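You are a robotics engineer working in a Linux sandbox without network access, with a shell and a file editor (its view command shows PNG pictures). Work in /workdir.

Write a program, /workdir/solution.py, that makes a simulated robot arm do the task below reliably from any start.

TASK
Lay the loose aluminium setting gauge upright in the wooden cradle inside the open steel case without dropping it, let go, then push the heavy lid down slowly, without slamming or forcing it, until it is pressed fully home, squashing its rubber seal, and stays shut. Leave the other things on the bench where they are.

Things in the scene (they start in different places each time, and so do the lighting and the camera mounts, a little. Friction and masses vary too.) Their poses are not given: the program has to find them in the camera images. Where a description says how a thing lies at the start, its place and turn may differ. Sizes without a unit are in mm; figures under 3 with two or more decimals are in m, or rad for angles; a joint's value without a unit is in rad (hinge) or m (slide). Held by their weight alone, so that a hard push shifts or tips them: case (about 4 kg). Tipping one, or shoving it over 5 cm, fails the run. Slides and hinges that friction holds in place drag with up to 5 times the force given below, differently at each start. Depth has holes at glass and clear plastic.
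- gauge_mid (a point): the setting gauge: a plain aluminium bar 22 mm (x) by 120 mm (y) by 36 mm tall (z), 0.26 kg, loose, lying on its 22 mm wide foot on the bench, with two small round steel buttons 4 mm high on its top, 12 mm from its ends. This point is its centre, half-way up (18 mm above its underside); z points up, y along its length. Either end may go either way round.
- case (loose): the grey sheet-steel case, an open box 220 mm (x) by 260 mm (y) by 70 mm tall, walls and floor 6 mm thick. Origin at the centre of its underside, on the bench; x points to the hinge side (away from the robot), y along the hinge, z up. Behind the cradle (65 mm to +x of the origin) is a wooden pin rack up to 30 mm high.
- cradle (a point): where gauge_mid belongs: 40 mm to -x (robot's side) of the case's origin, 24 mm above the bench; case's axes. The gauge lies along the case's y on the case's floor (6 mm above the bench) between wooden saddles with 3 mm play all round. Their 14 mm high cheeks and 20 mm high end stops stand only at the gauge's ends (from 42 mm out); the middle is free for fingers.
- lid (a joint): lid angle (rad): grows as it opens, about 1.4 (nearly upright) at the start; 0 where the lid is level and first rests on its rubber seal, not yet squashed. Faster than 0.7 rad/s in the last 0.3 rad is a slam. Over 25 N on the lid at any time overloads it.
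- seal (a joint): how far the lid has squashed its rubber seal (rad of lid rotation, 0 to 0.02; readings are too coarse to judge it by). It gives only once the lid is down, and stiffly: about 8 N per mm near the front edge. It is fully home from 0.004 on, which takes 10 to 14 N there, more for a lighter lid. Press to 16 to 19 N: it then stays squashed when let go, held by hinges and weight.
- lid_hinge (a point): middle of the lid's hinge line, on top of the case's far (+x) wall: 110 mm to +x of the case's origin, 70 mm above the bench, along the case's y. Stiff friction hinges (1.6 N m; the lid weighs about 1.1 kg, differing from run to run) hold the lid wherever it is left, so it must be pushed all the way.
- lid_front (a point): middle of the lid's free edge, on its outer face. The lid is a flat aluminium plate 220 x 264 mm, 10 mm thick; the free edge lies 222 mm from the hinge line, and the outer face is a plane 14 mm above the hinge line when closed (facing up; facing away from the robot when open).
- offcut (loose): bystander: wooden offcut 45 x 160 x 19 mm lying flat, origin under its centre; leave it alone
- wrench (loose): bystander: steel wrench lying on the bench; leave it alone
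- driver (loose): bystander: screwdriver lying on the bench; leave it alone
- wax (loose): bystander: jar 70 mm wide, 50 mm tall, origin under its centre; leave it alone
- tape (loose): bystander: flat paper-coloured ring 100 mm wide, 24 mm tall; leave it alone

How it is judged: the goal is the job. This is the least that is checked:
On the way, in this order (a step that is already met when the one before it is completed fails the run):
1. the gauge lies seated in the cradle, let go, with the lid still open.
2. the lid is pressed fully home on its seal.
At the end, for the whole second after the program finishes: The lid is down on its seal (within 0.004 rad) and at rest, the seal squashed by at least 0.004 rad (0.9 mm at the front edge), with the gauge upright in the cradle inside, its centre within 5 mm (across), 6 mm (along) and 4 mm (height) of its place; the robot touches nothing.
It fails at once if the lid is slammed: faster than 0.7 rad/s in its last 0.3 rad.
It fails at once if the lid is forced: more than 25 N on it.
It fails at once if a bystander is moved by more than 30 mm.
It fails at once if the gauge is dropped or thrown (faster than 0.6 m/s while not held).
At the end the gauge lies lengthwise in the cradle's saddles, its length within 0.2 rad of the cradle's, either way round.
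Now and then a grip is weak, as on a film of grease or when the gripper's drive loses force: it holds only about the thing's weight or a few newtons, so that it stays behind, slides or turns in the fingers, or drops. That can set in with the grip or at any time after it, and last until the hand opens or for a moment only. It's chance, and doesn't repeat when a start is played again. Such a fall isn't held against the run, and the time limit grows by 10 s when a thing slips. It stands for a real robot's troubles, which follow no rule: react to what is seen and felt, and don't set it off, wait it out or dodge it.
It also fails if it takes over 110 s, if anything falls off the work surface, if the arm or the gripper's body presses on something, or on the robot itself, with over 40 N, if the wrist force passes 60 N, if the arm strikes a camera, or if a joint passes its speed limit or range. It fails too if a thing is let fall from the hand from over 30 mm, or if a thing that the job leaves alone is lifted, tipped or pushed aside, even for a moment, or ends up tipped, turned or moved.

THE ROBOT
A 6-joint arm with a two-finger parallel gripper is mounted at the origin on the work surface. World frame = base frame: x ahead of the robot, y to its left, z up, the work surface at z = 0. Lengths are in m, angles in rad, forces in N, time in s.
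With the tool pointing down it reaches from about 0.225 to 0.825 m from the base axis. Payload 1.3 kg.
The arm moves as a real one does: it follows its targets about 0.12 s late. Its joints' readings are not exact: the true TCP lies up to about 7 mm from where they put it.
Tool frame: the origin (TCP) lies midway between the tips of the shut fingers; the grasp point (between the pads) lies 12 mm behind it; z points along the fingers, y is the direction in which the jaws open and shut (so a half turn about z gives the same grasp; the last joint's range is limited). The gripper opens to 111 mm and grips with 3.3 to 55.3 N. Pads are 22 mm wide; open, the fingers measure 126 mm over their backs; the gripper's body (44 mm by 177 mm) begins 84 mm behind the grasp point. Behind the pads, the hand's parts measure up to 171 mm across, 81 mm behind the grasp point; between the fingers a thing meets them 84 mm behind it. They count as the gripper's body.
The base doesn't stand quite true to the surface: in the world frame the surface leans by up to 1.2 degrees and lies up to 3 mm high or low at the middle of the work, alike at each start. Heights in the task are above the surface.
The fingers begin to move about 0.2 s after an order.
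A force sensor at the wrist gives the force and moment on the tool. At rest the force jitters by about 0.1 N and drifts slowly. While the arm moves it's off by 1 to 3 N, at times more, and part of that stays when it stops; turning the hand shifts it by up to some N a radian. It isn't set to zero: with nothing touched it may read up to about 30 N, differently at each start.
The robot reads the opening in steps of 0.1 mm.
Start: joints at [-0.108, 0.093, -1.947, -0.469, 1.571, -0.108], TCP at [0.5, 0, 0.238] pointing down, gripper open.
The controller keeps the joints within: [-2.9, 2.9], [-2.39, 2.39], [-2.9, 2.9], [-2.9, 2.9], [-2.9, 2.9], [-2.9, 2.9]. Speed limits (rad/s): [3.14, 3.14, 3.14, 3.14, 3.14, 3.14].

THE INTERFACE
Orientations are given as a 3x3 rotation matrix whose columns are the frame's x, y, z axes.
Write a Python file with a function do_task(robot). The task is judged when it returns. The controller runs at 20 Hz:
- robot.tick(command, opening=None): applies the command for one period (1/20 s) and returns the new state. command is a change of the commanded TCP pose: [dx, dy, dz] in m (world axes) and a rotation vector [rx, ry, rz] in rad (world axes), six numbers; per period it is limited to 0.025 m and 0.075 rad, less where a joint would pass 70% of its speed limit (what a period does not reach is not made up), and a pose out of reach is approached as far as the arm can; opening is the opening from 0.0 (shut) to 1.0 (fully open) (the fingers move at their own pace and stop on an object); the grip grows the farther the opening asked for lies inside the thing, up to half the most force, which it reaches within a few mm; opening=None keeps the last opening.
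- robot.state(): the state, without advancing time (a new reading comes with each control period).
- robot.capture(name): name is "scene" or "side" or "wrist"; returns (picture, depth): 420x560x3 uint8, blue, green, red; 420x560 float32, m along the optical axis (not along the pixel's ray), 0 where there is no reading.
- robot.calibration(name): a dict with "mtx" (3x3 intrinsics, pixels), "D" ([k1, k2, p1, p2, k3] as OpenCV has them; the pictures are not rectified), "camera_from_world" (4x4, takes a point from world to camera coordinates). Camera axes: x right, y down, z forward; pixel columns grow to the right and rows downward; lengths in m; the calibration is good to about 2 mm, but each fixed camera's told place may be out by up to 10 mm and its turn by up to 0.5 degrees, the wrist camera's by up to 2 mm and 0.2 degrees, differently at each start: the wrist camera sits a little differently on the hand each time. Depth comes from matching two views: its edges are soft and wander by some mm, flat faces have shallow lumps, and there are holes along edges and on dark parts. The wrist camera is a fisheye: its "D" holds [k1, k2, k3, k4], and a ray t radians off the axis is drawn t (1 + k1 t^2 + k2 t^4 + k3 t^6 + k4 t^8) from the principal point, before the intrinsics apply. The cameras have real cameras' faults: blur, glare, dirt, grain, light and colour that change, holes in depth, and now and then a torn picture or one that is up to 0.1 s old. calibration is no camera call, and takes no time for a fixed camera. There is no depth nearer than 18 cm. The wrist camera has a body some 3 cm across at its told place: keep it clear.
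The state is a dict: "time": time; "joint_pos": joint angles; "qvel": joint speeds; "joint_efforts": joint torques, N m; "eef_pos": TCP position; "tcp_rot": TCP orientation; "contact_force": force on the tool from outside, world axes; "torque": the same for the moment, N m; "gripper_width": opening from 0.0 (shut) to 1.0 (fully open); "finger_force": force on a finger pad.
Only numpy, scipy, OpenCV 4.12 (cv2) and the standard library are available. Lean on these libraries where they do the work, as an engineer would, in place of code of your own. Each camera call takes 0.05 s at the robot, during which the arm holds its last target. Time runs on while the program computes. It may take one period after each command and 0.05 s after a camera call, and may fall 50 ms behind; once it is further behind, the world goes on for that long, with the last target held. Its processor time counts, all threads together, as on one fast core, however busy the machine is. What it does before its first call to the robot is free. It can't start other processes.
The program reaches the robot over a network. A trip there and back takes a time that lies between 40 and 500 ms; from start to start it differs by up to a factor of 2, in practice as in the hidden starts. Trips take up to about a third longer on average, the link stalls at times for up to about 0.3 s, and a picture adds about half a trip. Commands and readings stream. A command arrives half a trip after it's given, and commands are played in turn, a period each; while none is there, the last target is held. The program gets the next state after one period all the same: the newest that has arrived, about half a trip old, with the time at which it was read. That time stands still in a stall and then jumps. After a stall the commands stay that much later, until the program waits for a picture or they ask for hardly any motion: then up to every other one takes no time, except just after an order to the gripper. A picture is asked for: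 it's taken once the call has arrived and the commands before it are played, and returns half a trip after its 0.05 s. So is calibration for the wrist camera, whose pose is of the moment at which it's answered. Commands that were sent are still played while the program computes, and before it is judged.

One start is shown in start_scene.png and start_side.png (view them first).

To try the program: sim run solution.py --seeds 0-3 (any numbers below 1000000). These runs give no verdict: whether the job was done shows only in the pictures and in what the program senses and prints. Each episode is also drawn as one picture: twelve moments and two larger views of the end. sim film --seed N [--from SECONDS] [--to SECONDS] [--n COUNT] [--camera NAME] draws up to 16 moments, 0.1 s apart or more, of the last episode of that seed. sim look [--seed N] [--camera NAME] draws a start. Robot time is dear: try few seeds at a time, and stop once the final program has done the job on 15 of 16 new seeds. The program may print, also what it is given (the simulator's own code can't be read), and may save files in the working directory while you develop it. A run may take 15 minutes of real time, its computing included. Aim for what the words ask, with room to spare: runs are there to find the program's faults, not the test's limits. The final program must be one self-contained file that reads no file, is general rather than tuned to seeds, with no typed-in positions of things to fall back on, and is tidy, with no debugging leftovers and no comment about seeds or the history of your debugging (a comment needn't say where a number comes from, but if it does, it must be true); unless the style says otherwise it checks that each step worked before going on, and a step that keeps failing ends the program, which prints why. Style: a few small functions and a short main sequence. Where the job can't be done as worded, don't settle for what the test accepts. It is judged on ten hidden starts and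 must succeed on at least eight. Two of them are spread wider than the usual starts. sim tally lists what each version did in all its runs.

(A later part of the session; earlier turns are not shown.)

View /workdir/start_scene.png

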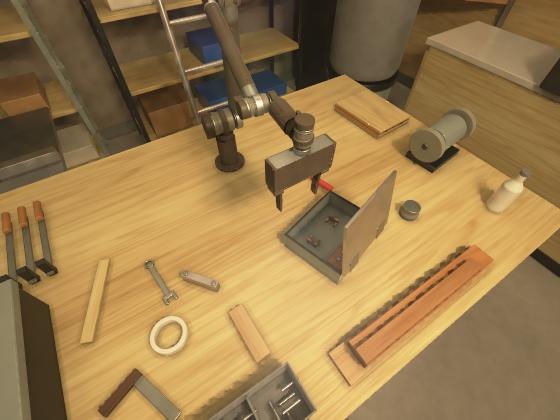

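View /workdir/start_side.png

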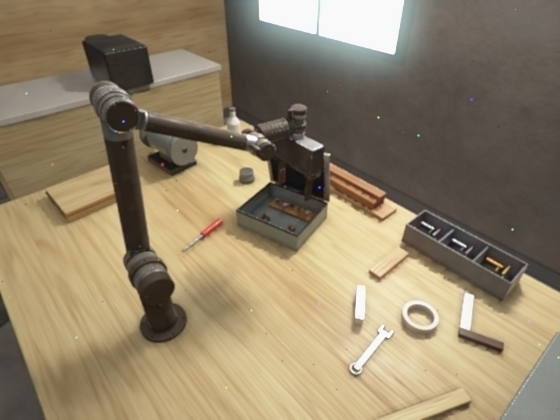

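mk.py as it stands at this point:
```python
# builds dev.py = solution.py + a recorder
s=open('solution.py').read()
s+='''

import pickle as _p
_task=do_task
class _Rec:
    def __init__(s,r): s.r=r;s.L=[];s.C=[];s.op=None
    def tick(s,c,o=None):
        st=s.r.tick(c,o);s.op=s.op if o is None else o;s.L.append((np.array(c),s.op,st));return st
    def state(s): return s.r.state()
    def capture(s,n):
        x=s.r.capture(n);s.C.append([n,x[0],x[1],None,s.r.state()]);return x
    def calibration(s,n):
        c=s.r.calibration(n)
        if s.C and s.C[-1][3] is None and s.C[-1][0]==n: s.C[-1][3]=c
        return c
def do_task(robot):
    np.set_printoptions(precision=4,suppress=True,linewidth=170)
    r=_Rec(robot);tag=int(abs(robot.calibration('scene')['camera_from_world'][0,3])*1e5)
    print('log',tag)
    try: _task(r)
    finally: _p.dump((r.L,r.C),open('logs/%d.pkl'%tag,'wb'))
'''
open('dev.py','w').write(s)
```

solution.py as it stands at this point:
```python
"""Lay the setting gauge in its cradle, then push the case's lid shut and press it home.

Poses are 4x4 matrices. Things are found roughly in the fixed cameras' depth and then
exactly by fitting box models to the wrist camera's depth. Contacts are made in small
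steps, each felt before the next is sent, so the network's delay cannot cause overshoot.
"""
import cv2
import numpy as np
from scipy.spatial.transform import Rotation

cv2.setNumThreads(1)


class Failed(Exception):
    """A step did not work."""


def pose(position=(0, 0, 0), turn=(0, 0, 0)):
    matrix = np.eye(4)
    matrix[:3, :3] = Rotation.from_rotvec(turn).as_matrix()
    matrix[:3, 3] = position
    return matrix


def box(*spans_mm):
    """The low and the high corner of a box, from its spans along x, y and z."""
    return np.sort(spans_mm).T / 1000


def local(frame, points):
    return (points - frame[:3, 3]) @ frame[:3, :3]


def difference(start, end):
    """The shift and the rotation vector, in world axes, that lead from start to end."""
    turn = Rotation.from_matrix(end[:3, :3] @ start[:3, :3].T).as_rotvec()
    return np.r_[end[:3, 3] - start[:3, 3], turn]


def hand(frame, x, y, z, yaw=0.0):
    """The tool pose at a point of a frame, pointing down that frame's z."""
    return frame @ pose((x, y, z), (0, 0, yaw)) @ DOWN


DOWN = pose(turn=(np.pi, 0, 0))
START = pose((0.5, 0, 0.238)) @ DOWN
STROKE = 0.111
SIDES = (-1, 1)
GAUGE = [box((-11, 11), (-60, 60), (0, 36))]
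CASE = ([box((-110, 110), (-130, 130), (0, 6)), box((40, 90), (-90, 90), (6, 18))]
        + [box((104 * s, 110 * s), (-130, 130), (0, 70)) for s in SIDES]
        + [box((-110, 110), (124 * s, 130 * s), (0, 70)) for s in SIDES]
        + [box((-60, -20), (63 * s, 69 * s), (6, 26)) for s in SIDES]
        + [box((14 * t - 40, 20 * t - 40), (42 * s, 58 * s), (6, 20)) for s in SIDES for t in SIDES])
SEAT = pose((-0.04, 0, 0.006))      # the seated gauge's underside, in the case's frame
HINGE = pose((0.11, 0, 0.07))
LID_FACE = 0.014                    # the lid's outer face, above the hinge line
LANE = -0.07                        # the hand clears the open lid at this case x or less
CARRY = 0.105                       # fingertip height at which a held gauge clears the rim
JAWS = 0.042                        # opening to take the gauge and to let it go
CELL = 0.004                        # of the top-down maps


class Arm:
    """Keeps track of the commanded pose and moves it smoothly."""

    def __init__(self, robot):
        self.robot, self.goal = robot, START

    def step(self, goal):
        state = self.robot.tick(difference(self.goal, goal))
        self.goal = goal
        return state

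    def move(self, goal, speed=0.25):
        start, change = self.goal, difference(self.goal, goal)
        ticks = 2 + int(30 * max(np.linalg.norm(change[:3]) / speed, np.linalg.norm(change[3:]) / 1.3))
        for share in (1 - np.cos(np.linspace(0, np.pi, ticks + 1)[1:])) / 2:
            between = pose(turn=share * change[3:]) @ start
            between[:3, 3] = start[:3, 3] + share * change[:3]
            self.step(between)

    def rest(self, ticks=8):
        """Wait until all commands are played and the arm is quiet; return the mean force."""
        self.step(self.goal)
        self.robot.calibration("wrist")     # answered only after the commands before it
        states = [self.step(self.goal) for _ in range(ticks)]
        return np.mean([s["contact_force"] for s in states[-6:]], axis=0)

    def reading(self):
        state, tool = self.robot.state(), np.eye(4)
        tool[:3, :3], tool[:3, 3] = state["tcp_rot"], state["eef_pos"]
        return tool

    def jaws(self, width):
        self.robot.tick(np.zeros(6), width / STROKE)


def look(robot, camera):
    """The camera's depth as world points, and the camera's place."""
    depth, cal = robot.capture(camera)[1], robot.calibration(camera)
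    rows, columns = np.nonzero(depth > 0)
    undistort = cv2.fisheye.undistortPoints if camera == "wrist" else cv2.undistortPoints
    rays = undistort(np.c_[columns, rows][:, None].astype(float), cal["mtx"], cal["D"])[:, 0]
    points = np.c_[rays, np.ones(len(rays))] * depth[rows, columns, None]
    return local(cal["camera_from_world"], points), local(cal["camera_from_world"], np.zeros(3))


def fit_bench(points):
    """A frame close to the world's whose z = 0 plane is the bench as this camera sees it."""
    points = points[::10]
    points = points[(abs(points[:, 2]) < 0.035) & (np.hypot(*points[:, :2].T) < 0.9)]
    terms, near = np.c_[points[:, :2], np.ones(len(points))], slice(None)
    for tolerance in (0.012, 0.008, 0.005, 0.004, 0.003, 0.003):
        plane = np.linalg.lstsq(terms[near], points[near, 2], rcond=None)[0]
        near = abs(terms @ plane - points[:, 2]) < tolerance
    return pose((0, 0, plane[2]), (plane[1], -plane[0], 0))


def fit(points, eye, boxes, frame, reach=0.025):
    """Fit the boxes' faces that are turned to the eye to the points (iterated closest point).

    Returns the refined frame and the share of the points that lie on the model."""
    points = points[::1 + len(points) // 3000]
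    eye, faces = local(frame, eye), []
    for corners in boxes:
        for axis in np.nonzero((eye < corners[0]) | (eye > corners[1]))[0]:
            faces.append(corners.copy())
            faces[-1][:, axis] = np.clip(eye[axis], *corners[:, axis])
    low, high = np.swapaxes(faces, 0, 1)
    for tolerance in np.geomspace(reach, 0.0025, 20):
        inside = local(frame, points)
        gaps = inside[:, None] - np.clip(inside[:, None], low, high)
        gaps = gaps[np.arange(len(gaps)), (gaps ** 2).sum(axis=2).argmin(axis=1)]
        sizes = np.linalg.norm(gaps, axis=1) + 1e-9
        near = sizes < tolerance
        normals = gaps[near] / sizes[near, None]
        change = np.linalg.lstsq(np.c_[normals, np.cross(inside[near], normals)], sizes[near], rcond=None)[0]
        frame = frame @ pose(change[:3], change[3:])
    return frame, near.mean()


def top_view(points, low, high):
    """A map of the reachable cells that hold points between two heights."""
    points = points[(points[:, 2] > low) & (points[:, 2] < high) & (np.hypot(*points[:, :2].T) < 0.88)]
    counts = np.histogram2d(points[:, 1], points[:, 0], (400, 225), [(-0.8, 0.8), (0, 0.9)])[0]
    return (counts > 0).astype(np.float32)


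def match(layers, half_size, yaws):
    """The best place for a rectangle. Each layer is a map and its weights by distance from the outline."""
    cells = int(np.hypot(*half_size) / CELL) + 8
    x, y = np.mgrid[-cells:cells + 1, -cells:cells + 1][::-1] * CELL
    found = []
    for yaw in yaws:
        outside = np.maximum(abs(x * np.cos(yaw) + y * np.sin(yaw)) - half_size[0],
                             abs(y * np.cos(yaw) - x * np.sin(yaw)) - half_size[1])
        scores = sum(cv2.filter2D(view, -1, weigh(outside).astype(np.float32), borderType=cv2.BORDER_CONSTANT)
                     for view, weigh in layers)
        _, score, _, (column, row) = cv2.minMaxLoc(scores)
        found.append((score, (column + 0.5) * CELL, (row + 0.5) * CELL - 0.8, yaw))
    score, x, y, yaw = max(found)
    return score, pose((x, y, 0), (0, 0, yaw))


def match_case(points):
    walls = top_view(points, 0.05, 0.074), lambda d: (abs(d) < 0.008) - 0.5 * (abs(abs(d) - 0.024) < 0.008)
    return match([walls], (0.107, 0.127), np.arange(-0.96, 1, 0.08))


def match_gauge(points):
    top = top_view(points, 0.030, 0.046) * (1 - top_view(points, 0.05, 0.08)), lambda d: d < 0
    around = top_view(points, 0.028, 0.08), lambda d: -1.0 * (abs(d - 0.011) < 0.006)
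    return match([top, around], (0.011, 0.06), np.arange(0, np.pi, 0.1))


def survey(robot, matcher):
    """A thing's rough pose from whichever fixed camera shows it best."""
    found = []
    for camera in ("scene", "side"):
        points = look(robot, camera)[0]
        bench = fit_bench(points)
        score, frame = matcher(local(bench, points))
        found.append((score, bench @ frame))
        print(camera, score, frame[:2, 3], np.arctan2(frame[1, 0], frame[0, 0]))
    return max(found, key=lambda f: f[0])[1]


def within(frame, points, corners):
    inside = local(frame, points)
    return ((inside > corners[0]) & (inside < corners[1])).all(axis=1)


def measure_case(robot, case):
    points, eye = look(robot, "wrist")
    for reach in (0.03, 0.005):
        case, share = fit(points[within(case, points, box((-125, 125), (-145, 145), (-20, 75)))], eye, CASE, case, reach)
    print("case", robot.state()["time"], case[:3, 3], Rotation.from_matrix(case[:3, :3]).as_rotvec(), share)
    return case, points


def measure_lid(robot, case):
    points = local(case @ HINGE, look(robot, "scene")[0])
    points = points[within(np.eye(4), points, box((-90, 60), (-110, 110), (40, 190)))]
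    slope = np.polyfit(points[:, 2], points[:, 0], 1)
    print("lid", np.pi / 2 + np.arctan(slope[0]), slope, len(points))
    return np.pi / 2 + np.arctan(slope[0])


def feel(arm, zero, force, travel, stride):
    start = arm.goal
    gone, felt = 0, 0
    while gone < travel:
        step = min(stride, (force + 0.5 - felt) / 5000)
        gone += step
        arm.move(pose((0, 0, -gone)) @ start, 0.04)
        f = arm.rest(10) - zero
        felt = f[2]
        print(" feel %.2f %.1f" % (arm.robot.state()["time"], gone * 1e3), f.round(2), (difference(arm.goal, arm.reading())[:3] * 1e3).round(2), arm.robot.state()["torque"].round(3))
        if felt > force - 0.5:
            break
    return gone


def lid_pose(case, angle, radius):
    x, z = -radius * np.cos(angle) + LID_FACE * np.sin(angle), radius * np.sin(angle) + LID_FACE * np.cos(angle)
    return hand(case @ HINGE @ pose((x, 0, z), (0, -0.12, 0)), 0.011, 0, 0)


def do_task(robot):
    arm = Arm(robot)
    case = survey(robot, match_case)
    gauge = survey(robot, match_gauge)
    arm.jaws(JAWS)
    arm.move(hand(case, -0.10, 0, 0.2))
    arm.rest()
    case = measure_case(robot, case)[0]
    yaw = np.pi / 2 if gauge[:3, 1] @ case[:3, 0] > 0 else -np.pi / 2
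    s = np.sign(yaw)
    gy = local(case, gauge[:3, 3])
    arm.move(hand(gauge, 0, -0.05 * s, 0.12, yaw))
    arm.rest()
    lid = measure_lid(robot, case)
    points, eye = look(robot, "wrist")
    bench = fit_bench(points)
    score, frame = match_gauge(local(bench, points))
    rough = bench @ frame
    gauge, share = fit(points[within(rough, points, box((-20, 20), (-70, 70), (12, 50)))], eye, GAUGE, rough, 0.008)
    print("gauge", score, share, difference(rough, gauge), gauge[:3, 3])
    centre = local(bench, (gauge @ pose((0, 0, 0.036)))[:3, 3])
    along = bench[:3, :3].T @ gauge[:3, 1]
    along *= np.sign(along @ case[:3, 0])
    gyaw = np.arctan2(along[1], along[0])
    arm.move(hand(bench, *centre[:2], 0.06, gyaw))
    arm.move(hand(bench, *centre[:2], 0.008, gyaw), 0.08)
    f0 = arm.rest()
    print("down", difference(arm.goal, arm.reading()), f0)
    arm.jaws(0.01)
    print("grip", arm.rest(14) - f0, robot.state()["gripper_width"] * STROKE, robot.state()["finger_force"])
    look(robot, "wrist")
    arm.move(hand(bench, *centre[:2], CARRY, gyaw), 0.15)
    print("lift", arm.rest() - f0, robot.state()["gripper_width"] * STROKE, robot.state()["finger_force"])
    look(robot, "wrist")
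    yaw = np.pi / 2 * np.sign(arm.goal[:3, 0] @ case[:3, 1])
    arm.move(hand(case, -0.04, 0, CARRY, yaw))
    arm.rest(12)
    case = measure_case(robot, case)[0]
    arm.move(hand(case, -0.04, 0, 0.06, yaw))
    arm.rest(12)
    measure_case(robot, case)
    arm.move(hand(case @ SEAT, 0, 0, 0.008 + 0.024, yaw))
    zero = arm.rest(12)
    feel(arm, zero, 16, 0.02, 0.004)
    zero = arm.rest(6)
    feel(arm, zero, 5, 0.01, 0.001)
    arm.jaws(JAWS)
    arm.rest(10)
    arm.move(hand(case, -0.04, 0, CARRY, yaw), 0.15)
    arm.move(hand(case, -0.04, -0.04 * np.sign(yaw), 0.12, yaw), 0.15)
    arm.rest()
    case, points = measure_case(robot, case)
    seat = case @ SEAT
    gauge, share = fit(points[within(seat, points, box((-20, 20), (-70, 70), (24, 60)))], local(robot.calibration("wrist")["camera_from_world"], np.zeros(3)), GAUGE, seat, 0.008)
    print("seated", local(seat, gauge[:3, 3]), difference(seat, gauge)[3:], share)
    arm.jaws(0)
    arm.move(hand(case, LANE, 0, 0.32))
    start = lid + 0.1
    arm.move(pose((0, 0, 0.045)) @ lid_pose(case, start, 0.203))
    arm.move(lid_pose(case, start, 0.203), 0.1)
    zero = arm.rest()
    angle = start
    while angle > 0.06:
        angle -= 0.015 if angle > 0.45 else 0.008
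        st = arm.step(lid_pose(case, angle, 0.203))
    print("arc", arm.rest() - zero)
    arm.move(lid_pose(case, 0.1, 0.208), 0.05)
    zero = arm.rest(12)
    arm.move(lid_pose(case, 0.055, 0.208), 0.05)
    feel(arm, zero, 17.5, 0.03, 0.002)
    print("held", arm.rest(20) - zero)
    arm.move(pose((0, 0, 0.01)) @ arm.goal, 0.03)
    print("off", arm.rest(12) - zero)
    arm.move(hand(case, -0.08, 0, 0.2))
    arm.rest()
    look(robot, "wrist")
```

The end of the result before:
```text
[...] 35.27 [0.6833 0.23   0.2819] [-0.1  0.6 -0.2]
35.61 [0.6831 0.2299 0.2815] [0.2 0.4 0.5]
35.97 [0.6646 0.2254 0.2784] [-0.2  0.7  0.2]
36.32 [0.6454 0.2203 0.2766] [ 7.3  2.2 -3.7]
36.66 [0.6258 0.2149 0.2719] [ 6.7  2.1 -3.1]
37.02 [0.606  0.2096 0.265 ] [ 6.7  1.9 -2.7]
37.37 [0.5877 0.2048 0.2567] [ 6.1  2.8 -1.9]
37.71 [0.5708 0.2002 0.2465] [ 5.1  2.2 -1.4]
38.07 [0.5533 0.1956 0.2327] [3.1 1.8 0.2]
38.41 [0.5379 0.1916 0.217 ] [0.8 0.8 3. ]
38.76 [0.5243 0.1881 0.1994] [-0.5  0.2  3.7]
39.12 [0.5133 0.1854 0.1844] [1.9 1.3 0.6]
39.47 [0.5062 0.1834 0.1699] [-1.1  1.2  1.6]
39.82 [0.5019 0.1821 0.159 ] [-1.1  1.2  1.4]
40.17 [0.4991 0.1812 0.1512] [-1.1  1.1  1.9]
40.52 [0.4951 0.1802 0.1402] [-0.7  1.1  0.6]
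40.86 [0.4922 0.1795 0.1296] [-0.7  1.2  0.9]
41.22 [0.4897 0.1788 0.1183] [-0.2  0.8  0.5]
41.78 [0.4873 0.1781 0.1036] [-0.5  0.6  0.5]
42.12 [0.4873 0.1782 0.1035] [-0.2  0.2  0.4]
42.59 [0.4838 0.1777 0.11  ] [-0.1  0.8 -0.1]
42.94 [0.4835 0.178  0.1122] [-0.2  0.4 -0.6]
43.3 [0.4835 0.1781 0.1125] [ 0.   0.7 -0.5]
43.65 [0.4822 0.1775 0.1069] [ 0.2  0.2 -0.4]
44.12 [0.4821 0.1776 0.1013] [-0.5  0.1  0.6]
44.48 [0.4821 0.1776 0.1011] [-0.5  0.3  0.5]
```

```bash
cd /workdir; cat > solution.py <<'E'
"""Lay the setting gauge in its cradle, then push the case's lid shut and press it home.

Poses are 4x4 matrices. Things are found roughly in the fixed cameras' depth and then
exactly in the wrist camera's. Contacts are made in small steps, each one felt before
the next is sent, so that the network's delay cannot cause an overshoot.
"""
import cv2
import numpy as np
from scipy.spatial.transform import Rotation
from scipy.stats import theilslopes

cv2.setNumThreads(1)


class Failed(Exception):
    """A step did not work."""


# ---------------------------------------------------------------- geometry

def pose(position=(0, 0, 0), turn=(0, 0, 0)):
    matrix = np.eye(4)
    matrix[:3, :3] = Rotation.from_rotvec(turn).as_matrix()
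    matrix[:3, 3] = position
    return matrix


def hand(frame, x, y, z, yaw=0.0):
    """The tool's pose at a point of a frame, pointing down that frame's z."""
    return frame @ pose((x, y, z), (0, 0, yaw)) @ pose(turn=(np.pi, 0, 0))


def difference(start, end):
    """The shift and the rotation vector, in world axes, that lead from start to end."""
    turn = Rotation.from_matrix(end[:3, :3] @ start[:3, :3].T).as_rotvec()
    return np.r_[end[:3, 3] - start[:3, 3], turn]


def local(frame, points):
    return (points - frame[:3, 3]) @ frame[:3, :3]


def box(*spans_mm):
    """The low and the high corner of a box, from its spans along x, y and z."""
    return np.sort(spans_mm).T / 1000


def within(frame, points, corners):
    inside = local(frame, points)
    return ((inside > corners[0]) & (inside < corners[1])).all(axis=1)


SIDES = (-1, 1)
CASE = ([box((-110, 110), (-130, 130), (0, 6)), box((40, 90), (-90, 90), (6, 18))]   # floor, rack
        + [box((104 * s, 110 * s), (-130, 130), (0, 70)) for s in SIDES]             # walls
        + [box((-110, 110), (124 * s, 130 * s), (0, 70)) for s in SIDES]
        + [box((-60, -20), (63 * s, 69 * s), (6, 26)) for s in SIDES]                # end stops, cheeks
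        + [box((14 * t - 40, 20 * t - 40), (42 * s, 58 * s), (6, 20)) for s in SIDES for t in SIDES])
SEAT = pose((-0.04, 0, 0.006))  # middle of the seated gauge's foot, in the case's frame
HINGE = pose((0.11, 0, 0.07))
LID_FACE = 0.014                # the lid's outer face above the hinge line
WIDTH, LENGTH, HEIGHT = 0.022, 0.120, 0.036     # of the gauge
START = hand(np.eye(4), 0.5, 0, 0.238)          # the arm's first target
STROKE = 0.111
JAWS = 0.042                    # opening to take the gauge and to let it go
LANE = -0.06                    # at this case x or less the hand clears the open lid
CARRY = 0.115                   # fingertip height at which a held gauge clears the rim
STIFFNESS = 4000                # N/m, a little above the arm's own, so that steps fall short
CELL = 0.004                    # of the top views


# ---------------------------------------------------------------- moving and feeling

class Arm:
    """The robot, with the pose it was last told to take."""

    def __init__(self, robot):
        self.robot, self.goal = robot, START

    def step(self, goal):
        state = self.robot.tick(difference(self.goal, goal))
        self.goal = goal
        return state

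    def move(self, goal, speed=0.3):
        """Go straight to a pose, with least jerk and at most the given speed."""
        start, change = self.goal, difference(self.goal, goal)
        ticks = 3 + int(37.5 * max(np.linalg.norm(change[:3]) / speed, np.linalg.norm(change[3:]) / 1.4))
        for t in np.linspace(0, 1, ticks + 1)[1:]:
            share = t ** 3 * (10 - 15 * t + 6 * t * t)
            between = pose(turn=share * change[3:]) @ start
            between[:3, 3] = start[:3, 3] + share * change[:3]
            self.step(between)

    def rest(self, ticks=9):
        """Wait until all commands are played and the arm is quiet; return the mean force."""
        self.step(self.goal)
        self.robot.calibration("wrist")     # is answered only after the commands before it
        states = [self.step(self.goal) for _ in range(ticks)]
        return np.mean([state["contact_force"] for state in states[-6:]], axis=0)

    def reading(self):
        state, tool = self.robot.state(), np.eye(4)
        tool[:3, :3], tool[:3, 3] = state["tcp_rot"], state["eef_pos"]
        return tool

    def arrive(self, goal, speed=0.3):
        """Move through free space, check that the arm got there and return the force at rest."""
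        for _ in range(3):
            self.move(goal, speed)
            for ticks in (12, 16):
                force = self.rest(ticks)
                error = difference(goal, self.reading())
                if np.linalg.norm(error[:3]) < 0.003 and np.linalg.norm(error[3:]) < 0.015:
                    return force
                print("DBG late", error)
            self.goal = self.reading()
        raise Failed(f"the arm does not reach {goal[:3, 3].round(3)}")

    def jaws(self, width):
        self.robot.tick(np.zeros(6), width / STROKE)

    def holds_gauge(self):
        return abs(self.robot.state()["gripper_width"] * STROKE - WIDTH) < 0.004

    def grips_firmly(self):
        return self.holds_gauge() and self.robot.state()["finger_force"] > 15

    def let_go(self):
        self.jaws(JAWS)
        for _ in range(3):
            self.rest(10)
            if self.robot.state()["gripper_width"] * STROKE > JAWS - 0.003:
                return
        raise Failed("the fingers do not open")


def feel_down(arm, zero, force, lowest, stride):
    """Step down until the hand is borne with the force or is at height lowest; return the force felt.

    The hand gives way to sideways forces."""
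    felt = np.zeros(3)
    for _ in range(30):
        room = arm.goal[2, 3] - lowest
        if felt[2] > force - 0.6 or room < 1e-4:
            break
        down = stride if felt[2] < 2.5 else min(stride, (force + 0.3 - felt[2]) / STIFFNESS)
        aside = (felt[:2] - np.clip(felt[:2], -1.2, 1.2)) / STIFFNESS
        arm.move(pose((*aside, -min(down, room))) @ arm.goal, 0.05)
        felt = arm.rest() - zero
        print("DBG  feel %.2f %.1f" % (arm.robot.state()["time"], (arm.goal[2, 3] - lowest) * 1e3), felt.round(2), (difference(arm.goal, arm.reading())[:3] * 1e3).round(2))
    return felt[2]


def skirt_lid(arm, case, goal):
    """If the straight way to the goal could cross the open lid, go to a corner beside the case first."""
    ends = local(case, np.array([arm.goal[:3, 3], goal[:3, 3]]))
    x, y, _ = ends[ends[:, 0].argmax()]
    if x > LANE + 0.025 and abs(ends[:, 1]).min() < 0.14 < abs(y):
        corner = goal.copy()
        corner[:3, 3] = hand(case, LANE, np.copysign(max(abs(y), 0.26), y), ends[:, 2].max())[:3, 3]
        arm.move(corner)


# ---------------------------------------------------------------- seeing

def look(robot, camera):
    """The camera's depth as world points, and the camera's place."""
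    depth, cal = robot.capture(camera)[1], robot.calibration(camera)
    rows, columns = np.nonzero(depth > 0)
    if len(rows) < 5000:
        raise Failed(f"the {camera} camera gives no depth")
    undistort = cv2.fisheye.undistortPoints if camera == "wrist" else cv2.undistortPoints
    rays = undistort(np.c_[columns, rows][:, None].astype(float), cal["mtx"], cal["D"])[:, 0]
    points = np.c_[rays, np.ones(len(rays))] * depth[rows, columns, None]
    return local(cal["camera_from_world"], points), local(cal["camera_from_world"], np.zeros(3))


def retry(step, *arguments):
    """Give a step that rests on pictures three tries."""
    for _ in range(2):
        try:
            return step(*arguments)
        except Failed as failure:
            print(f"{failure}; looking again")
    return step(*arguments)


def trimmed_fit(terms, values, tolerances):
    """Linear least squares that drops outliers; returns the coefficients and the inliers."""
    near = np.ones(len(values), bool)
    for tolerance in tolerances:
        coefficients = np.linalg.lstsq(terms[near], values[near], rcond=None)[0]
        near = abs(terms @ coefficients - values) < tolerance
    return coefficients, near


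def above_bench(points):
    """The points with z counted from the bench's plane, as this camera sees it."""
    low = points[(abs(points[:, 2]) < 0.035) & (np.hypot(*points[:, :2].T) < 0.9)][::10]
    plane = trimmed_fit(np.c_[low[:, :2], np.ones(len(low))], low[:, 2], (0.012, 0.008, 0.005, 0.004, 0.003, 0.003))[0]
    return np.c_[points[:, :2], points[:, 2] - points[:, :2] @ plane[:2] - plane[2]]


def top_view(points, low, high):
    """A map of the cells in reach that hold points between two heights."""
    points = points[(points[:, 2] > low) & (points[:, 2] < high) & (np.hypot(*points[:, :2].T) < 0.88)]
    counts = np.histogram2d(points[:, 1], points[:, 0], (400, 225), [(-0.8, 0.8), (0, 0.9)])[0]
    return (counts > 0).astype(np.float32)


def match(layers, half_size, yaws):
    """The score and the pose of the best place for a rectangle.

    Each layer is a top view and a function that weighs a cell by how far outside the outline it lies."""
    cells = int(np.hypot(*half_size) / CELL) + 8
    y, x = np.mgrid[-cells:cells + 1, -cells:cells + 1] * CELL
    found = []
    for yaw in yaws:
        outside = np.maximum(abs(x * np.cos(yaw) + y * np.sin(yaw)) - half_size[0],
                             abs(y * np.cos(yaw) - x * np.sin(yaw)) - half_size[1])
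        scores = sum(cv2.filter2D(view, -1, weigh(outside).astype(np.float32), borderType=cv2.BORDER_CONSTANT)
                     for view, weigh in layers)
        _, score, _, (column, row) = cv2.minMaxLoc(scores)
        found.append((score, (column + 0.5) * CELL, (row + 0.5) * CELL - 0.8, yaw))
    score, x, y, yaw = max(found)
    return score, pose((x, y, 0), (0, 0, yaw))


def match_case(points):
    walls = top_view(points, 0.05, 0.074), lambda d: (abs(d) < 0.008) - 0.5 * (abs(abs(d) - 0.024) < 0.008)
    return match([walls], (0.107, 0.127), np.arange(-0.96, 1, 0.08))


def match_gauge(points, highest=0.046):
    top = top_view(points, 0.029, highest) * (1 - top_view(points, highest + 0.004, 0.08)), lambda d: d < 0
    around = top_view(points, 0.028, 0.08), lambda d: -1.0 * (abs(d - 0.011) < 0.006)
    return match([top, around], (WIDTH / 2, LENGTH / 2), np.arange(0, np.pi, 0.1))


def survey(robot):
    """The two fixed cameras' points, with heights above the bench."""
    return [above_bench(look(robot, camera)[0]) for camera in ("scene", "side")]


def best_match(matcher, views, least, name):
    score, frame = max(map(matcher, views), key=lambda found: found[0])
    print("DBG match", name, score, frame[:2, 3], np.arctan2(frame[1, 0], frame[0, 0]))
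    if score < least:
        raise Failed(f"the fixed cameras do not show the {name}")
    return frame


def find_things(robot):
    """The rough poses of the case and the gauge, and the lid's angle."""
    views = survey(robot)
    case = best_match(match_case, views, 150, "case")
    gauge = best_match(match_gauge, views, 70, "gauge")
    lid = max((view[within(case, view, box((50, 170), (-110, 110), (105, 215)))] for view in views), key=len)
    if len(lid) < 100:
        raise Failed("the fixed cameras do not show the open lid")
    lid = local(case, lid[::1 + len(lid) // 500])
    return case, gauge, np.pi / 2 + np.arctan(theilslopes(lid[:, 0], lid[:, 2])[0])


def fit_case(points, eye, case):
    """Fit the case's faces that are turned to the eye to the points (iterated closest point)."""
    eye, faces = local(case, eye), []
    for corners in CASE:
        for axis in np.nonzero((eye < corners[0]) | (eye > corners[1]))[0]:
            faces.append(corners.copy())
            faces[-1][:, axis] = np.clip(eye[axis], *corners[:, axis])
    low, high = np.swapaxes(faces, 0, 1)
    points = points[within(case, points, box((-135, 135), (-155, 155), (-25, 90)))]
    points = points[::1 + len(points) // 4000]
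    for tolerance in np.geomspace(0.025, 0.002, 30):
        inside = local(case, points[within(case, points, box((-115, 115), (-135, 135), (-25, 75)))])
        gaps = inside[:, None] - np.clip(inside[:, None], low, high)
        gaps = gaps[np.arange(len(gaps)), (gaps ** 2).sum(axis=2).argmin(axis=1)]
        sizes = np.linalg.norm(gaps, axis=1) + 1e-9
        near = sizes < tolerance
        normals = gaps[near] / sizes[near, None]
        change = np.linalg.lstsq(np.c_[normals, np.cross(inside[near], normals)], sizes[near], rcond=None)[0]
        case = case @ pose(change[:3], change[3:])
    raised = near[inside[:, 2] > 0.012]
    print("DBG case", case[:3, 3], Rotation.from_matrix(case[:3, :3]).as_rotvec(), len(raised), raised.mean())
    if len(raised) < 200 or raised.mean() < 0.55:
        raise Failed("the wrist camera's view does not fit the case")
    return case


def see_case(robot, case):
    """The case's exact pose from the wrist camera, with that camera's points and place."""
    points, eye = look(robot, "wrist")
    return fit_case(points, eye, case), points, eye


def see_gauge(robot, case, in_case):
    """The pose of the middle of the gauge's foot, from its top face, and the wrist camera's points."""
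    if in_case:
        case, points, _ = see_case(robot, case)
        free = points[within(case, points, box((-98, 98), (-118, 118), (0, 75)))]
        levelled = np.c_[free[:, :2], local(case @ SEAT, free)[:, 2]]
    else:
        free = points = look(robot, "wrist")[0]
        levelled = above_bench(points)
    score, rough = match_gauge(levelled, 0.064 if in_case else 0.046)
    top = local(rough, free[within(rough, levelled, box((-18, 18), (-70, 70), (29, 64)))])
    if score < 70 or len(top) < 500:
        raise Failed("the wrist camera shows no upright gauge")
    (slope, level), near = trimmed_fit(np.c_[top[:, 1], np.ones(len(top))], top[:, 2], (0.006, 0.004, 0.003, 0.002, 0.002))
    corners = cv2.boxPoints(cv2.minAreaRect(top[near, :2].astype(np.float32)))
    short, long = sorted(np.diff(corners[:3], axis=0), key=np.linalg.norm)
    print("DBG gauge", score, np.linalg.norm(short), np.linalg.norm(long), slope, len(top), near.mean())
    if abs(np.linalg.norm(short) - WIDTH) > 0.007 or abs(np.linalg.norm(long) - LENGTH) > 0.012:
        raise Failed("what the wrist camera shows is not of the gauge's size")
    x, y = corners.mean(axis=0)
    gauge = rough @ pose((x, y, level + slope * y))
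    along = rough[:3, :3] @ (*long, slope * long[1])
    gauge[:3, :3] = Rotation.align_vectors([along, case[:3, 2]], [(0, 1, 0), (0, 0, 1)], (np.inf, 1))[0].as_matrix()
    return gauge @ pose((0, 0, -HEIGHT)), case, points


def offset_in_hand(tool, points, eye, tip):
    """How far the held gauge lies off the tool's axis, in the tool's x and y.

    It is too near to have depth, so it is measured by the gap it leaves in the background's."""
    eye, points = local(tool, eye), local(tool, points)
    rays = points[points[:, 2] > tip + 0.03] - eye
    foot, top = (eye + rays * (z - eye[2]) / rays[:, 2:] for z in (tip, tip - HEIGHT))
    end = np.sort(foot[(abs(foot[:, 1]) < 0.008) & (foot[:, 0] > 0.02), 0])
    side = np.sort(top[(abs(top[:, 0] - 0.033) < 0.012) & (top[:, 1] > 0), 1])
    if min(len(end), len(side)) < 10:
        return 0.0, 0.0
    print("DBG held", end[8] - LENGTH / 2, side[8] - WIDTH / 2)
    return np.clip(end[8] - LENGTH / 2, -0.025, 0.025), np.clip(side[8] - WIDTH / 2, -0.002, 0.002)


# ---------------------------------------------------------------- the job's steps

def along(frame, heading):
    """The hand's yaw in a frame that lays the tool's x along the frame's y, nearest to a heading."""
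    return np.copysign(np.pi / 2, frame[:3, 1] @ heading)


def inspect(arm, case, expected):
    """Look at the gauge from above the place where it should be."""
    in_case = within(case, expected[None, :3, 3], box((-110, 110), (-130, 130), (-50, 100)))[0]
    if in_case:
        yaw = along(case, arm.goal[:3, 0])
        view = hand(case, LANE, 0, 0.13, yaw) @ pose((-0.045, 0, 0))
    else:
        view = hand(expected, 0, 0, 0.13, along(expected, case[:3, 0])) @ pose((-0.045, 0, 0))
    skirt_lid(arm, case, view)
    arm.arrive(view)
    return retry(see_gauge, arm.robot, case, in_case)


def find_gauge(arm, case, expected):
    """Measure the gauge where it should be or, failing that, wherever the fixed cameras show it."""
    try:
        return inspect(arm, case, expected)
    except Failed as failure:
        print(f"{failure}; searching the bench")
    arm.arrive(pose((0, 0, 0.08)) @ arm.goal)
    return inspect(arm, case, retry(lambda: best_match(match_gauge, survey(arm.robot), 70, "upright gauge")))


def is_seated(case, gauge):
    seat = case @ SEAT
    offset, axis = local(seat, gauge[:3, 3]), seat[:3, :3].T @ gauge[:3, 1]
    print("DBG seat", offset, axis)
    return (abs(offset) < (0.0045, 0.0055, 0.003)).all() and np.hypot(axis[0], axis[2]) < 0.08


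def grasp_height(gauge, points):
    """The fingertips' height above the gauge's foot: low, but clear of whatever lies beside it."""
    beside = local(gauge, points)
    heights = np.sort(beside[(abs(abs(beside[:, 0]) - 0.025) < 0.008) & (abs(beside[:, 1]) < 0.016), 2])
    tip = max(0.008, heights[-10] + 0.004) if len(heights) > 10 else 0.008
    if tip > 0.030:
        raise Failed("there is no room for the fingers beside the gauge")
    return tip


def pick(arm, case, gauge, tip):
    """Grip the gauge's middle and lift it. If the grip is weak or lost, let go and return False."""
    grasp = hand(gauge, 0, 0, tip, along(gauge, arm.goal[:3, 0]))
    lifted = pose((0, 0, CARRY - local(case, grasp[:3, 3])[2] + tip - 0.008)) @ grasp
    arm.move(pose((0, 0, 0.05)) @ grasp)
    zero = arm.arrive(grasp, 0.12)
    arm.jaws(0.01)
    arm.rest(12)
    print("DBG grip", arm.robot.state()["time"], tip, arm.robot.state()["gripper_width"] * STROKE, arm.robot.state()["finger_force"])
    if arm.grips_firmly():
        arm.move(lifted, 0.18)
        print("DBG lift", arm.rest(6) - zero, arm.robot.state()["gripper_width"] * STROKE, arm.robot.state()["finger_force"])
        if arm.grips_firmly():
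            return True
        if arm.holds_gauge():
            arm.move(pose((0, 0, 0.02)) @ grasp, 0.18)
            feel_down(arm, zero, 2, grasp[2, 3], 0.006)
    print("the grip did not hold")
    arm.let_go()
    arm.move(pose((0, 0, lifted[2, 3] - arm.goal[2, 3])) @ arm.goal)
    return False


def lower_into_cradle(arm, seated):
    """Lower the held gauge to the tool pose seated; where it lands on a cheek, try to either side."""
    zero = arm.arrive(pose((0, 0, 0.038)) @ seated, 0.15)
    for shift in (0.003, -0.003, 0, None):
        felt = feel_down(arm, zero, 4, seated[2, 3] - 0.003, 0.006)
        if shift is None or arm.goal[2, 3] + felt / STIFFNESS < seated[2, 3] + 0.007:
            break
        height = arm.goal[2, 3] + felt / STIFFNESS + 0.003 - seated[2, 3]
        arm.move(pose((0, 0, felt / STIFFNESS + 0.003)) @ arm.goal, 0.05)
        arm.move(pose((0, 0, height)) @ seated @ pose((0, shift, 0)), 0.03)
    arm.move(pose((0, 0, max(felt - 4, 0) / STIFFNESS)) @ arm.goal, 0.03)


def place(arm, case, tip):
    """Carry the gauge over the cradle, set it down, let go and lift the hand away."""
    yaw = along(case, arm.goal[:3, 0])
    hover = hand(case, LANE, 0, CARRY + tip - 0.008, yaw)
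    skirt_lid(arm, case, hover)
    arm.arrive(hover)
    print("DBG hover", arm.robot.state()["time"], arm.robot.state()["gripper_width"] * STROKE, arm.robot.state()["finger_force"])
    if arm.holds_gauge():
        case, points, eye = retry(see_case, arm.robot, case)
        x, y = offset_in_hand(arm.reading(), points, eye, tip)
        lower_into_cradle(arm, hand(case @ SEAT, 0, 0, tip, yaw) @ pose((-x, -y, 0)))
        arm.let_go()
        arm.move(pose((0, 0, 0.05)) @ arm.goal, 0.15)
    else:
        print("the gauge slipped out on the way")
        arm.let_go()


def on_lid(case, angle, radius=0.203):
    """The tool's pose with the near corner of its shut fingertips on the lid's outer face.

    The tool leans outwards a little, which lengthens the arm's reach."""
    corner = HINGE @ pose(turn=(0, angle, 0)) @ (-radius, 0, LID_FACE, 1)
    return hand(case @ pose(corner[:3], (0, -0.12, 0)), 0.011, 0, 0)


def swing_lid(arm, case, lid):
    """Reach behind the lid's top edge and push it round its hinge until it is nearly down."""
    angle, speed = lid + 0.12, 0.0
    arm.jaws(0)
    arm.move(hand(case, LANE - 0.02, 0, 0.335))
    arm.move(pose((0, 0, 0.06)) @ on_lid(case, angle))
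    zero = arm.arrive(on_lid(case, angle), 0.12)
    while angle > 0.06:
        speed = min(speed + 0.02, np.interp(angle, (0.06, 0.15, 0.35, 0.6), (0.06, 0.16, 0.16, 0.3)))
        angle -= speed / 20
        force = arm.step(on_lid(case, angle))["contact_force"] - zero
        if np.linalg.norm(force) > 20:
            arm.move(on_lid(case, angle + 0.2), 0.2)
            raise Failed("the lid resists too much")


def press_lid(arm, case):
    """Press the lid home near its front edge, with the force sensor zeroed just clear of it."""
    level = on_lid(case, 0, 0.212)
    arm.move(on_lid(case, 0.1), 0.05)
    zero = arm.arrive(pose((0, 0, 0.018)) @ level, 0.05)
    arm.move(pose((0, 0, 0.005)) @ level, 0.025)
    felt = feel_down(arm, zero, 17.5, level[2, 3] - 0.016, 0.003)
    height = arm.reading()[2, 3] - level[2, 3]
    print("DBG pressed", arm.rest(8) - zero, height)
    arm.move(pose((0, 0, 0.015)) @ arm.goal, 0.04)
    arm.arrive(hand(case, -0.08, 0, 0.19))
    if felt < 16:
        raise Failed(f"the press on the lid reached only {felt:.1f} N")


def check_lid(robot, case):
    """The lid must lie level, at its shut height."""
    points = look(robot, "wrist")[0]
    face = local(case @ HINGE, points[within(case, points, box((-100, 50), (-110, 110), (60, 160)))])
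    if len(face) < 500:
        raise Failed("the wrist camera does not show the lid")
    slope, level = trimmed_fit(np.c_[face[:, 0], np.ones(len(face))], face[:, 2], (0.004, 0.002, 0.002))[0]
    gap = level - 0.2 * slope - LID_FACE
    print("DBG lid", slope, level, gap)
    if gap > 0.004:
        raise Failed(f"the lid stands {gap * 1000:.0f} mm open")


def seat_gauge(arm, case, expected):
    """Pick and place until the gauge is seen to lie in the cradle; return the case's latest pose."""
    for tries_left in range(4, -1, -1):
        gauge, case, points = find_gauge(arm, case, expected)
        if is_seated(case, gauge):
            return case
        if tries_left:
            tip, expected = grasp_height(gauge, points), gauge
            if pick(arm, case, gauge, tip):
                place(arm, case, tip)
                expected = case @ SEAT
    raise Failed("the gauge is not in the cradle after four tries")


def do_task(robot):
    arm = Arm(robot)
    try:
        case, gauge, lid = retry(find_things, robot)
        print("DBG lid angle", lid)
        arm.jaws(JAWS)
        arm.arrive(hand(case, -0.10, 0, 0.2))
        case = retry(see_case, robot, case)[0]
        case = seat_gauge(arm, case, gauge)
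        swing_lid(arm, case, lid)
        press_lid(arm, case)
        retry(check_lid, robot, case)
        print("done: the gauge is in its cradle and the lid is pressed home")
    except Failed as failure:
        print(f"stopped: {failure}")
E
python3 mk.py; sim run dev.py --seeds 0,2,3,4
```

```text
seed 0: ran (69.26 s, 1.29 s of it while the program computed)
  peaks (forces smoothed over 0.04 s; joint_speed as a share of its limit): {'wrist_N': 17.93, 'joint_speed': 0.46}
  printed:
    log 22327
    DBG match case 470.5 [ 0.538 -0.01 ] -0.3200000000000003
    DBG match gauge 141.0 [ 0.494 -0.37 ] 1.2999999999999998
    DBG lid angle 1.4930179694564416
    DBG case [ 0.5485 -0.0069  0.0053] [ 0.0168  0.0067 -0.2863] 1510 0.7629139072847683
    DBG gauge 156.0 0.021769127 0.11829818 0.007230310979691775 3835 0.8020860495436767
    DBG seat [ 0.095  -0.3647 -0.0043] [-0.9999 -0.0123 -0.0016]
    DBG grip 11.35 0.008 0.02192429805615551 27.49399423599243
    DBG lift [ 0.1252  0.0909 -3.0677] 0.02192429805615551 27.48658686876297
    DBG hover 18.5833 0.02192429805615551 27.48594582080841
    DBG case [ 0.5489 -0.0076  0.0045] [ 0.0127  0.0086 -0.2865] 1840 0.7293478260869565
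    DBG held -0.000956891553226008 0.0007390639755085818
    DBG  feel 22.15 35.0 [-0.    0.24 -0.09] [ 0.03 -0.05  0.49]
    DBG  feel 23.19 29.0 [-0.06  0.09  0.01] [-0.01 -0.08  0.51]
    DBG  feel 24.30 23.0 [-0.04 -0.04 -0.4 ] [ 0.03 -0.07  0.51]
    DBG  feel 25.39 17.0 [-0.05 -0.11 -0.23] [-0.01 -0.07  0.5 ]
    DBG  feel 26.48 11.0 [-0.06 -0.17  0.1 ] [ 0.02 -0.07  0.51]
    DBG  feel 27.68 5.0 [ 0.1   0.14 -0.16] [ 0.   -0.07  0.51]
    DBG  feel 28.70 0.0 [-1.86  0.17  9.31] [ 2.2  -0.2   2.85]
    DBG case [ 0.5483 -0.0077  0.0042] [ 0.012   0.0099 -0.2872] 1783 0.6842400448681997
    DBG gauge 162.0 0.02203829 0.11836297 -0.00989600322290646 4546 0.7938847338319401
    DBG seat [ 0.0026  0.0008 -0.0002] [ 0.002  -1.      0.0005]
    DBG  feel 49.65 18.0 [-0.6   0.29  1.04] [ 0.14 -0.16  0.57]
    DBG  feel 50.63 15.0 [-0.72 -0.05  1.35] [ 0.03 -0.12  0.54]
    DBG  feel 51.66 12.0 [-5.03  0.32  7.36] [0.09 0.07 1.28]
    DBG  feel 52.62 9.4 [-7.69  0.24 12.25] [1.04 0.17 2.79]
    DBG  feel 53.55 8.0 [-6.09  0.25 13.01] [2.58 0.13 4.09]
    DBG  feel 54.44 6.8 [-5.21  0.14 14.21] [3.75 0.1  5.12]
    DBG  feel 55.37 5.9 [-4.56  0.22 14.5 ] [4.71 0.07 5.94]
    DBG  feel 56.23 5.1 [-4.04  0.08 15.03] [5.51 0.06 6.64]
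    DBG  feel 57.10 4.4 [-3.68  0.12 15.62] [6.17 0.04 7.22]
    DBG  feel 57.97 3.8 [-3.08 -0.01 15.85] [6.79 0.03 7.75]
    DBG  feel 58.82 3.4 [-3.23  0.17 16.17] [7.24 0.04 8.19]
    DBG  feel 59.67 2.9 [-3.    0.21 15.94] [7.74 0.04 8.64]
    DBG  feel 60.54 2.5 [-3.33  0.22 16.13] [8.2  0.05 9.11]
    DBG  feel 61.42 2.1 [-2.88  0.03 16.03] [8.71 0.04 9.55]
    DBG  feel 62.27 1.6 [-2.65  0.23 16.45] [9.14 0.04 9.94]
    DBG  feel 63.13 1.3 [-1.62  0.13 15.31] [ 9.43  0.01 10.31]
    DBG  feel 64.00 0.7 [-3.45  0.11 18.14] [ 9.59  0.04 10.53]
    DBG pressed [-3.5073  0.0977 18.1767] -0.00480064120193921
    DBG lid 0.017428509299359404 0.015531887475420317 -0.0019538143844515642
    done: the gauge is in its cradle and the lid is pressed home
seed 2: ran (56.86 s, 1.42 s of it while the program computed)
  peaks (forces smoothed over 0.04 s; joint_speed as a share of its limit): {'wrist_N': 16.91, 'joint_speed': 0.51}
  printed:
    log 25771
    DBG match case 468.0 [0.61  0.078] -0.2400000000000003
    DBG match gauge 144.0 [ 0.43  -0.218] 0.9
    DBG lid angle 1.46488641290027
    DBG case [0.603  0.0775 0.0039] [ 0.0149  0.0062 -0.2425] 1646 0.7867557715674363
    DBG gauge 163.0 0.02178037 0.118779175 0.007067190005372106 4818 0.8408053134080531
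    DBG seat [-0.0485 -0.3327 -0.004 ] [ 0.9269 -0.3753  0.0055]
    DBG grip 9.8833 0.008 0.021806425485961123 27.61916756629944
    DBG lift [-0.3752  0.2065 -2.4061] 0.021806425485961123 27.617494761943817
    DBG hover 14.55 0.021806425485961123 27.61729896068573
    DBG case [0.6028 0.079  0.0035] [ 0.0154  0.0076 -0.2446] 1965 0.7440203562340967
    DBG held -0.0009699919285900346 0.00039973352428491343
    DBG  feel 17.86 35.0 [-0.15 -0.04 -0.11] [0.78 0.03 1.04]
    DBG  feel 18.84 29.0 [-0.21  0.29  0.17] [ 0.05 -0.    0.53]
    DBG  feel 19.96 23.0 [-0.25  0.15 -0.  ] [-0.07 -0.03  0.46]
    DBG  feel 20.93 17.0 [-0.06  0.1  -0.08] [ 0.05 -0.01  0.53]
    DBG  feel 21.93 11.0 [-0.03 -0.03  0.16] [-0.06 -0.01  0.46]
    DBG  feel 22.90 5.0 [-0.29 -0.35  0.03] [ 0.01 -0.03  0.51]
    DBG  feel 23.82 0.0 [-2.72 -0.12  9.98] [ 2.56 -0.37  3.74]
    DBG case [0.6028 0.0794 0.0032] [ 0.0157  0.0075 -0.2439] 1828 0.6963894967177243
    DBG gauge 167.0 0.0218028 0.1192267 -0.015050546109076616 4830 0.8474120082815735
    DBG seat [0.0024 0.0009 0.    ] [-0.0013 -1.     -0.0004]
    DBG  feel 43.80 18.0 [0.02 0.42 0.87] [ 0.15 -0.2   0.54]
    DBG  feel 44.90 15.0 [-2.19 -0.03  3.65] [0.11 0.03 0.78]
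    DBG  feel 45.77 12.0 [-7.25 -0.31 11.08] [0.47 0.32 2.2 ]
    DBG  feel 46.61 10.3 [-6.3  -0.25 12.23] [1.91 0.27 3.63]
    DBG  feel 47.43 8.9 [-5.59 -0.35 13.18] [3.11 0.24 4.81]
    DBG  feel 48.27 7.8 [-4.77 -0.22 14.02] [4.15 0.19 5.8 ]
    DBG  feel 49.05 6.8 [-4.18 -0.14 14.57] [5.01 0.16 6.64]
    DBG  feel 49.83 6.0 [-3.73 -0.09 15.01] [5.71 0.13 7.32]
    DBG  feel 50.59 5.3 [-3.41  0.02 15.68] [6.32 0.11 7.92]
    DBG  feel 51.38 4.8 [-2.29  0.25 14.93] [6.81 0.05 8.49]
    DBG  feel 52.14 4.1 [-4.11  0.21 17.26] [7.12 0.14 8.86]
    DBG pressed [-4.1174  0.1919 17.2496] -0.00306368536366336
    DBG lid 0.014695319117511986 0.01477852968310826 -0.0021605341403941377
    done: the gauge is in its cradle and the lid is pressed home
seed 3: ran (57.9 s, 1.42 s of it while the program computed)
  peaks (forces smoothed over 0.04 s; joint_speed as a share of its limit): {'wrist_N': 17.19, 'joint_speed': 0.45}
  printed:
    log 22522
    DBG match case 497.5 [ 0.614 -0.038] 0.07999999999999964
    DBG match gauge 149.0 [ 0.454 -0.39 ] 1.1
    DBG lid angle 1.369808229381168
    DBG case [ 0.614  -0.0369  0.0037] [0.0146 0.0046 0.0514] 1600 0.780625
    DBG gauge 168.0 0.021861231 0.1179534 0.0081751929830215 4784 0.8373745819397993
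    DBG seat [-0.1396 -0.3465 -0.0038] [ 0.8777 -0.4792  0.0026]
    DBG grip 10.0167 0.008 0.021806425485961123 27.642948925495148
    DBG lift [-0.3139 -0.1257 -3.2473] 0.021806425485961123 27.64981985092163
    DBG hover 14.9833 0.021806425485961123 27.649812698364258
    DBG case [ 0.6125 -0.0371  0.0035] [0.0139 0.0018 0.0526] 2003 0.7608587119321019
    DBG held -4.166352517182004e-06 0.00026930472370686673
    DBG  feel 18.31 35.0 [ 0.36 -0.01  0.2 ] [ 1.68 -0.26  1.69]
    DBG  feel 19.31 29.0 [0.23 0.07 0.02] [0.02 0.05 0.53]
    DBG  feel 20.34 23.0 [0.31 0.3  0.32] [-0.06  0.14  0.45]
    DBG  feel 21.35 17.0 [0.38 0.03 0.11] [0.02 0.11 0.52]
    DBG  feel 22.38 11.0 [0.34 0.06 0.06] [-0.03  0.07  0.49]
    DBG  feel 23.39 5.0 [0.68 0.11 0.14] [0.   0.06 0.52]
    DBG  feel 24.36 0.0 [-2.47  0.46 10.59] [ 2.36 -0.16  3.55]
    DBG case [ 0.6128 -0.0366  0.0034] [0.0152 0.0021 0.052 ] 1845 0.6970189701897019
    DBG gauge 157.0 0.021474328 0.11914896 0.014254943192308129 4882 0.8447357640311348
    DBG seat [ 0.0029  0.0003 -0.0001] [ 0.004  1.    -0.001]
    DBG  feel 44.38 18.0 [-1.62  0.32  2.35] [ 0.09 -0.05  0.58]
    DBG  feel 45.28 15.0 [-1.85  0.09  2.2 ] [-0.09 -0.04  0.4 ]
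    DBG  feel 46.21 12.0 [-6.37  0.65  8.37] [ 0.14 -0.18  1.63]
    DBG  feel 47.13 9.6 [-7.27  0.43 11.83] [ 1.4  -0.2   3.31]
    DBG  feel 48.01 8.2 [-6.05  0.5  12.54] [ 2.84 -0.2   4.65]
    DBG  feel 48.87 6.8 [-5.35  0.75 13.51] [ 4.01 -0.18  5.78]
    DBG  feel 49.73 5.8 [-4.64  0.71 14.28] [ 5.   -0.2   6.74]
    DBG  feel 50.53 4.9 [-4.    0.58 14.73] [ 5.81 -0.15  7.51]
    DBG  feel 51.35 4.1 [-3.61  0.45 15.32] [ 6.5  -0.14  8.18]
    DBG  feel 52.17 3.5 [-2.39  0.37 14.18] [ 7.06 -0.11  8.87]
    DBG  feel 52.98 2.6 [-4.44  0.61 17.35] [ 7.38 -0.18  9.27]
    DBG pressed [-4.4478  0.626  17.2765] -0.004142342947874675
    DBG lid 0.01017603187477562 0.014023163559226436 -0.002012042815728688
    done: the gauge is in its cradle and the lid is pressed home
seed 4: ran (60.98 s, 1.37 s of it while the program computed)
  peaks (forces smoothed over 0.04 s; joint_speed as a share of its limit): {'wrist_N': 18.14, 'joint_speed': 0.61}
  printed:
    log 19298
    DBG match case 474.0 [0.55  0.002] -0.2400000000000003
    DBG match gauge 131.0 [ 0.402 -0.262] 1.2999999999999998
    DBG lid angle 1.458864589585363
    DBG case [0.5563 0.0044 0.0029] [ 0.0149  0.0061 -0.2465] 1492 0.7815013404825737
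    DBG gauge 165.0 0.02173064 0.1189816 0.006652710370144306 4829 0.8403396148270863
    DBG seat [-0.0341 -0.2941 -0.0042] [-0.999   0.045  -0.0019]
    DBG grip 9.9167 0.008 0.021806425485961123 27.59395658969879
    DBG lift [-0.2279  0.4369 -2.8106] 0.021806425485961123 27.590613663196564
    DBG hover 14.6083 0.021806425485961123 27.590620815753937
    DBG case [0.5543 0.0039 0.0024] [ 0.0137  0.0041 -0.2467] 2031 0.7479074347612014
    DBG held -0.0009821070956063938 4.839321427669782e-05
    DBG  feel 17.93 35.0 [0.32 0.27 0.1 ] [ 0.02 -0.07  0.52]
    DBG  feel 18.95 29.0 [-0.22 -0.05  0.02] [ 0.   -0.06  0.5 ]
    DBG  feel 19.97 23.0 [-0.11  0.49  0.07] [ 0.02 -0.08  0.52]
    DBG  feel 20.98 17.0 [-0.02  0.14  0.09] [-0.   -0.02  0.5 ]
    DBG  feel 21.98 11.0 [-0.17  0.43  0.36] [ 0.02 -0.02  0.51]
    DBG  feel 23.01 5.0 [-0.02  0.11 -0.07] [ 0.   -0.03  0.52]
    DBG  feel 23.98 0.0 [-2.04  0.11 10.24] [ 2.87 -0.38  3.75]
    DBG case [0.5545 0.0044 0.0022] [ 0.0149  0.0042 -0.2471] 1832 0.7052401746724891
    DBG gauge 167.0 0.02159192 0.11922096 -0.01283170430548421 4851 0.8425066996495568
    DBG seat [ 0.0033  0.0009 -0.0001] [-0.007   1.     -0.0015]
    DBG  feel 44.33 18.0 [-0.74  0.64  0.88] [0.19 0.05 0.51]
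    DBG  feel 45.25 15.0 [-4.96  1.03  6.78] [0.2  0.21 1.29]
    DBG  feel 46.14 12.2 [-7.79  1.19 12.42] [1.14 0.3  2.88]
    DBG  feel 47.02 10.9 [-6.1   1.12 12.68] [2.7  0.25 4.16]
    DBG  feel 47.88 9.6 [-5.57  0.91 13.8 ] [3.86 0.23 5.22]
    DBG  feel 48.74 8.6 [-4.52  0.9  14.27] [4.9  0.23 6.12]
    DBG  feel 49.54 7.7 [-4.04  1.1  15.11] [5.69 0.2  6.85]
    DBG  feel 50.36 7.1 [-3.53  0.94 15.58] [6.38 0.21 7.44]
    DBG  feel 51.17 6.5 [-3.1   0.9  15.62] [6.94 0.19 7.96]
    DBG  feel 51.98 6.0 [-3.31  0.92 15.91] [7.42 0.2  8.46]
    DBG  feel 52.79 5.5 [-3.43  0.81 16.01] [7.93 0.19 8.95]
    DBG  feel 53.61 5.0 [-3.25  0.82 15.79] [8.48 0.2  9.43]
    DBG  feel 54.43 4.5 [-3.3   0.81 16.07] [8.99 0.19 9.93]
    DBG  feel 55.24 4.1 [-1.82  0.75 14.61] [ 9.46  0.16 10.43]
    DBG  feel 56.05 3.3 [-3.97  0.94 18.22] [ 9.65  0.22 10.73]
    DBG pressed [-3.956   0.8699 18.1722] -0.001957017622376933
    DBG lid 0.010061870181810368 0.014132488753569905 -0.0018798852827921694
    done: the gauge is in its cradle and the lid is pressed home
seed 0 drawn, picture: /workdir/pics/film_11_0.png
seed 2 drawn, picture: /workdir/pics/film_11_2.png
seed 3 drawn, picture: /workdir/pics/film_11_3.png
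seed 4 drawn, picture: /workdir/pics/film_11_4.png
4 run
```

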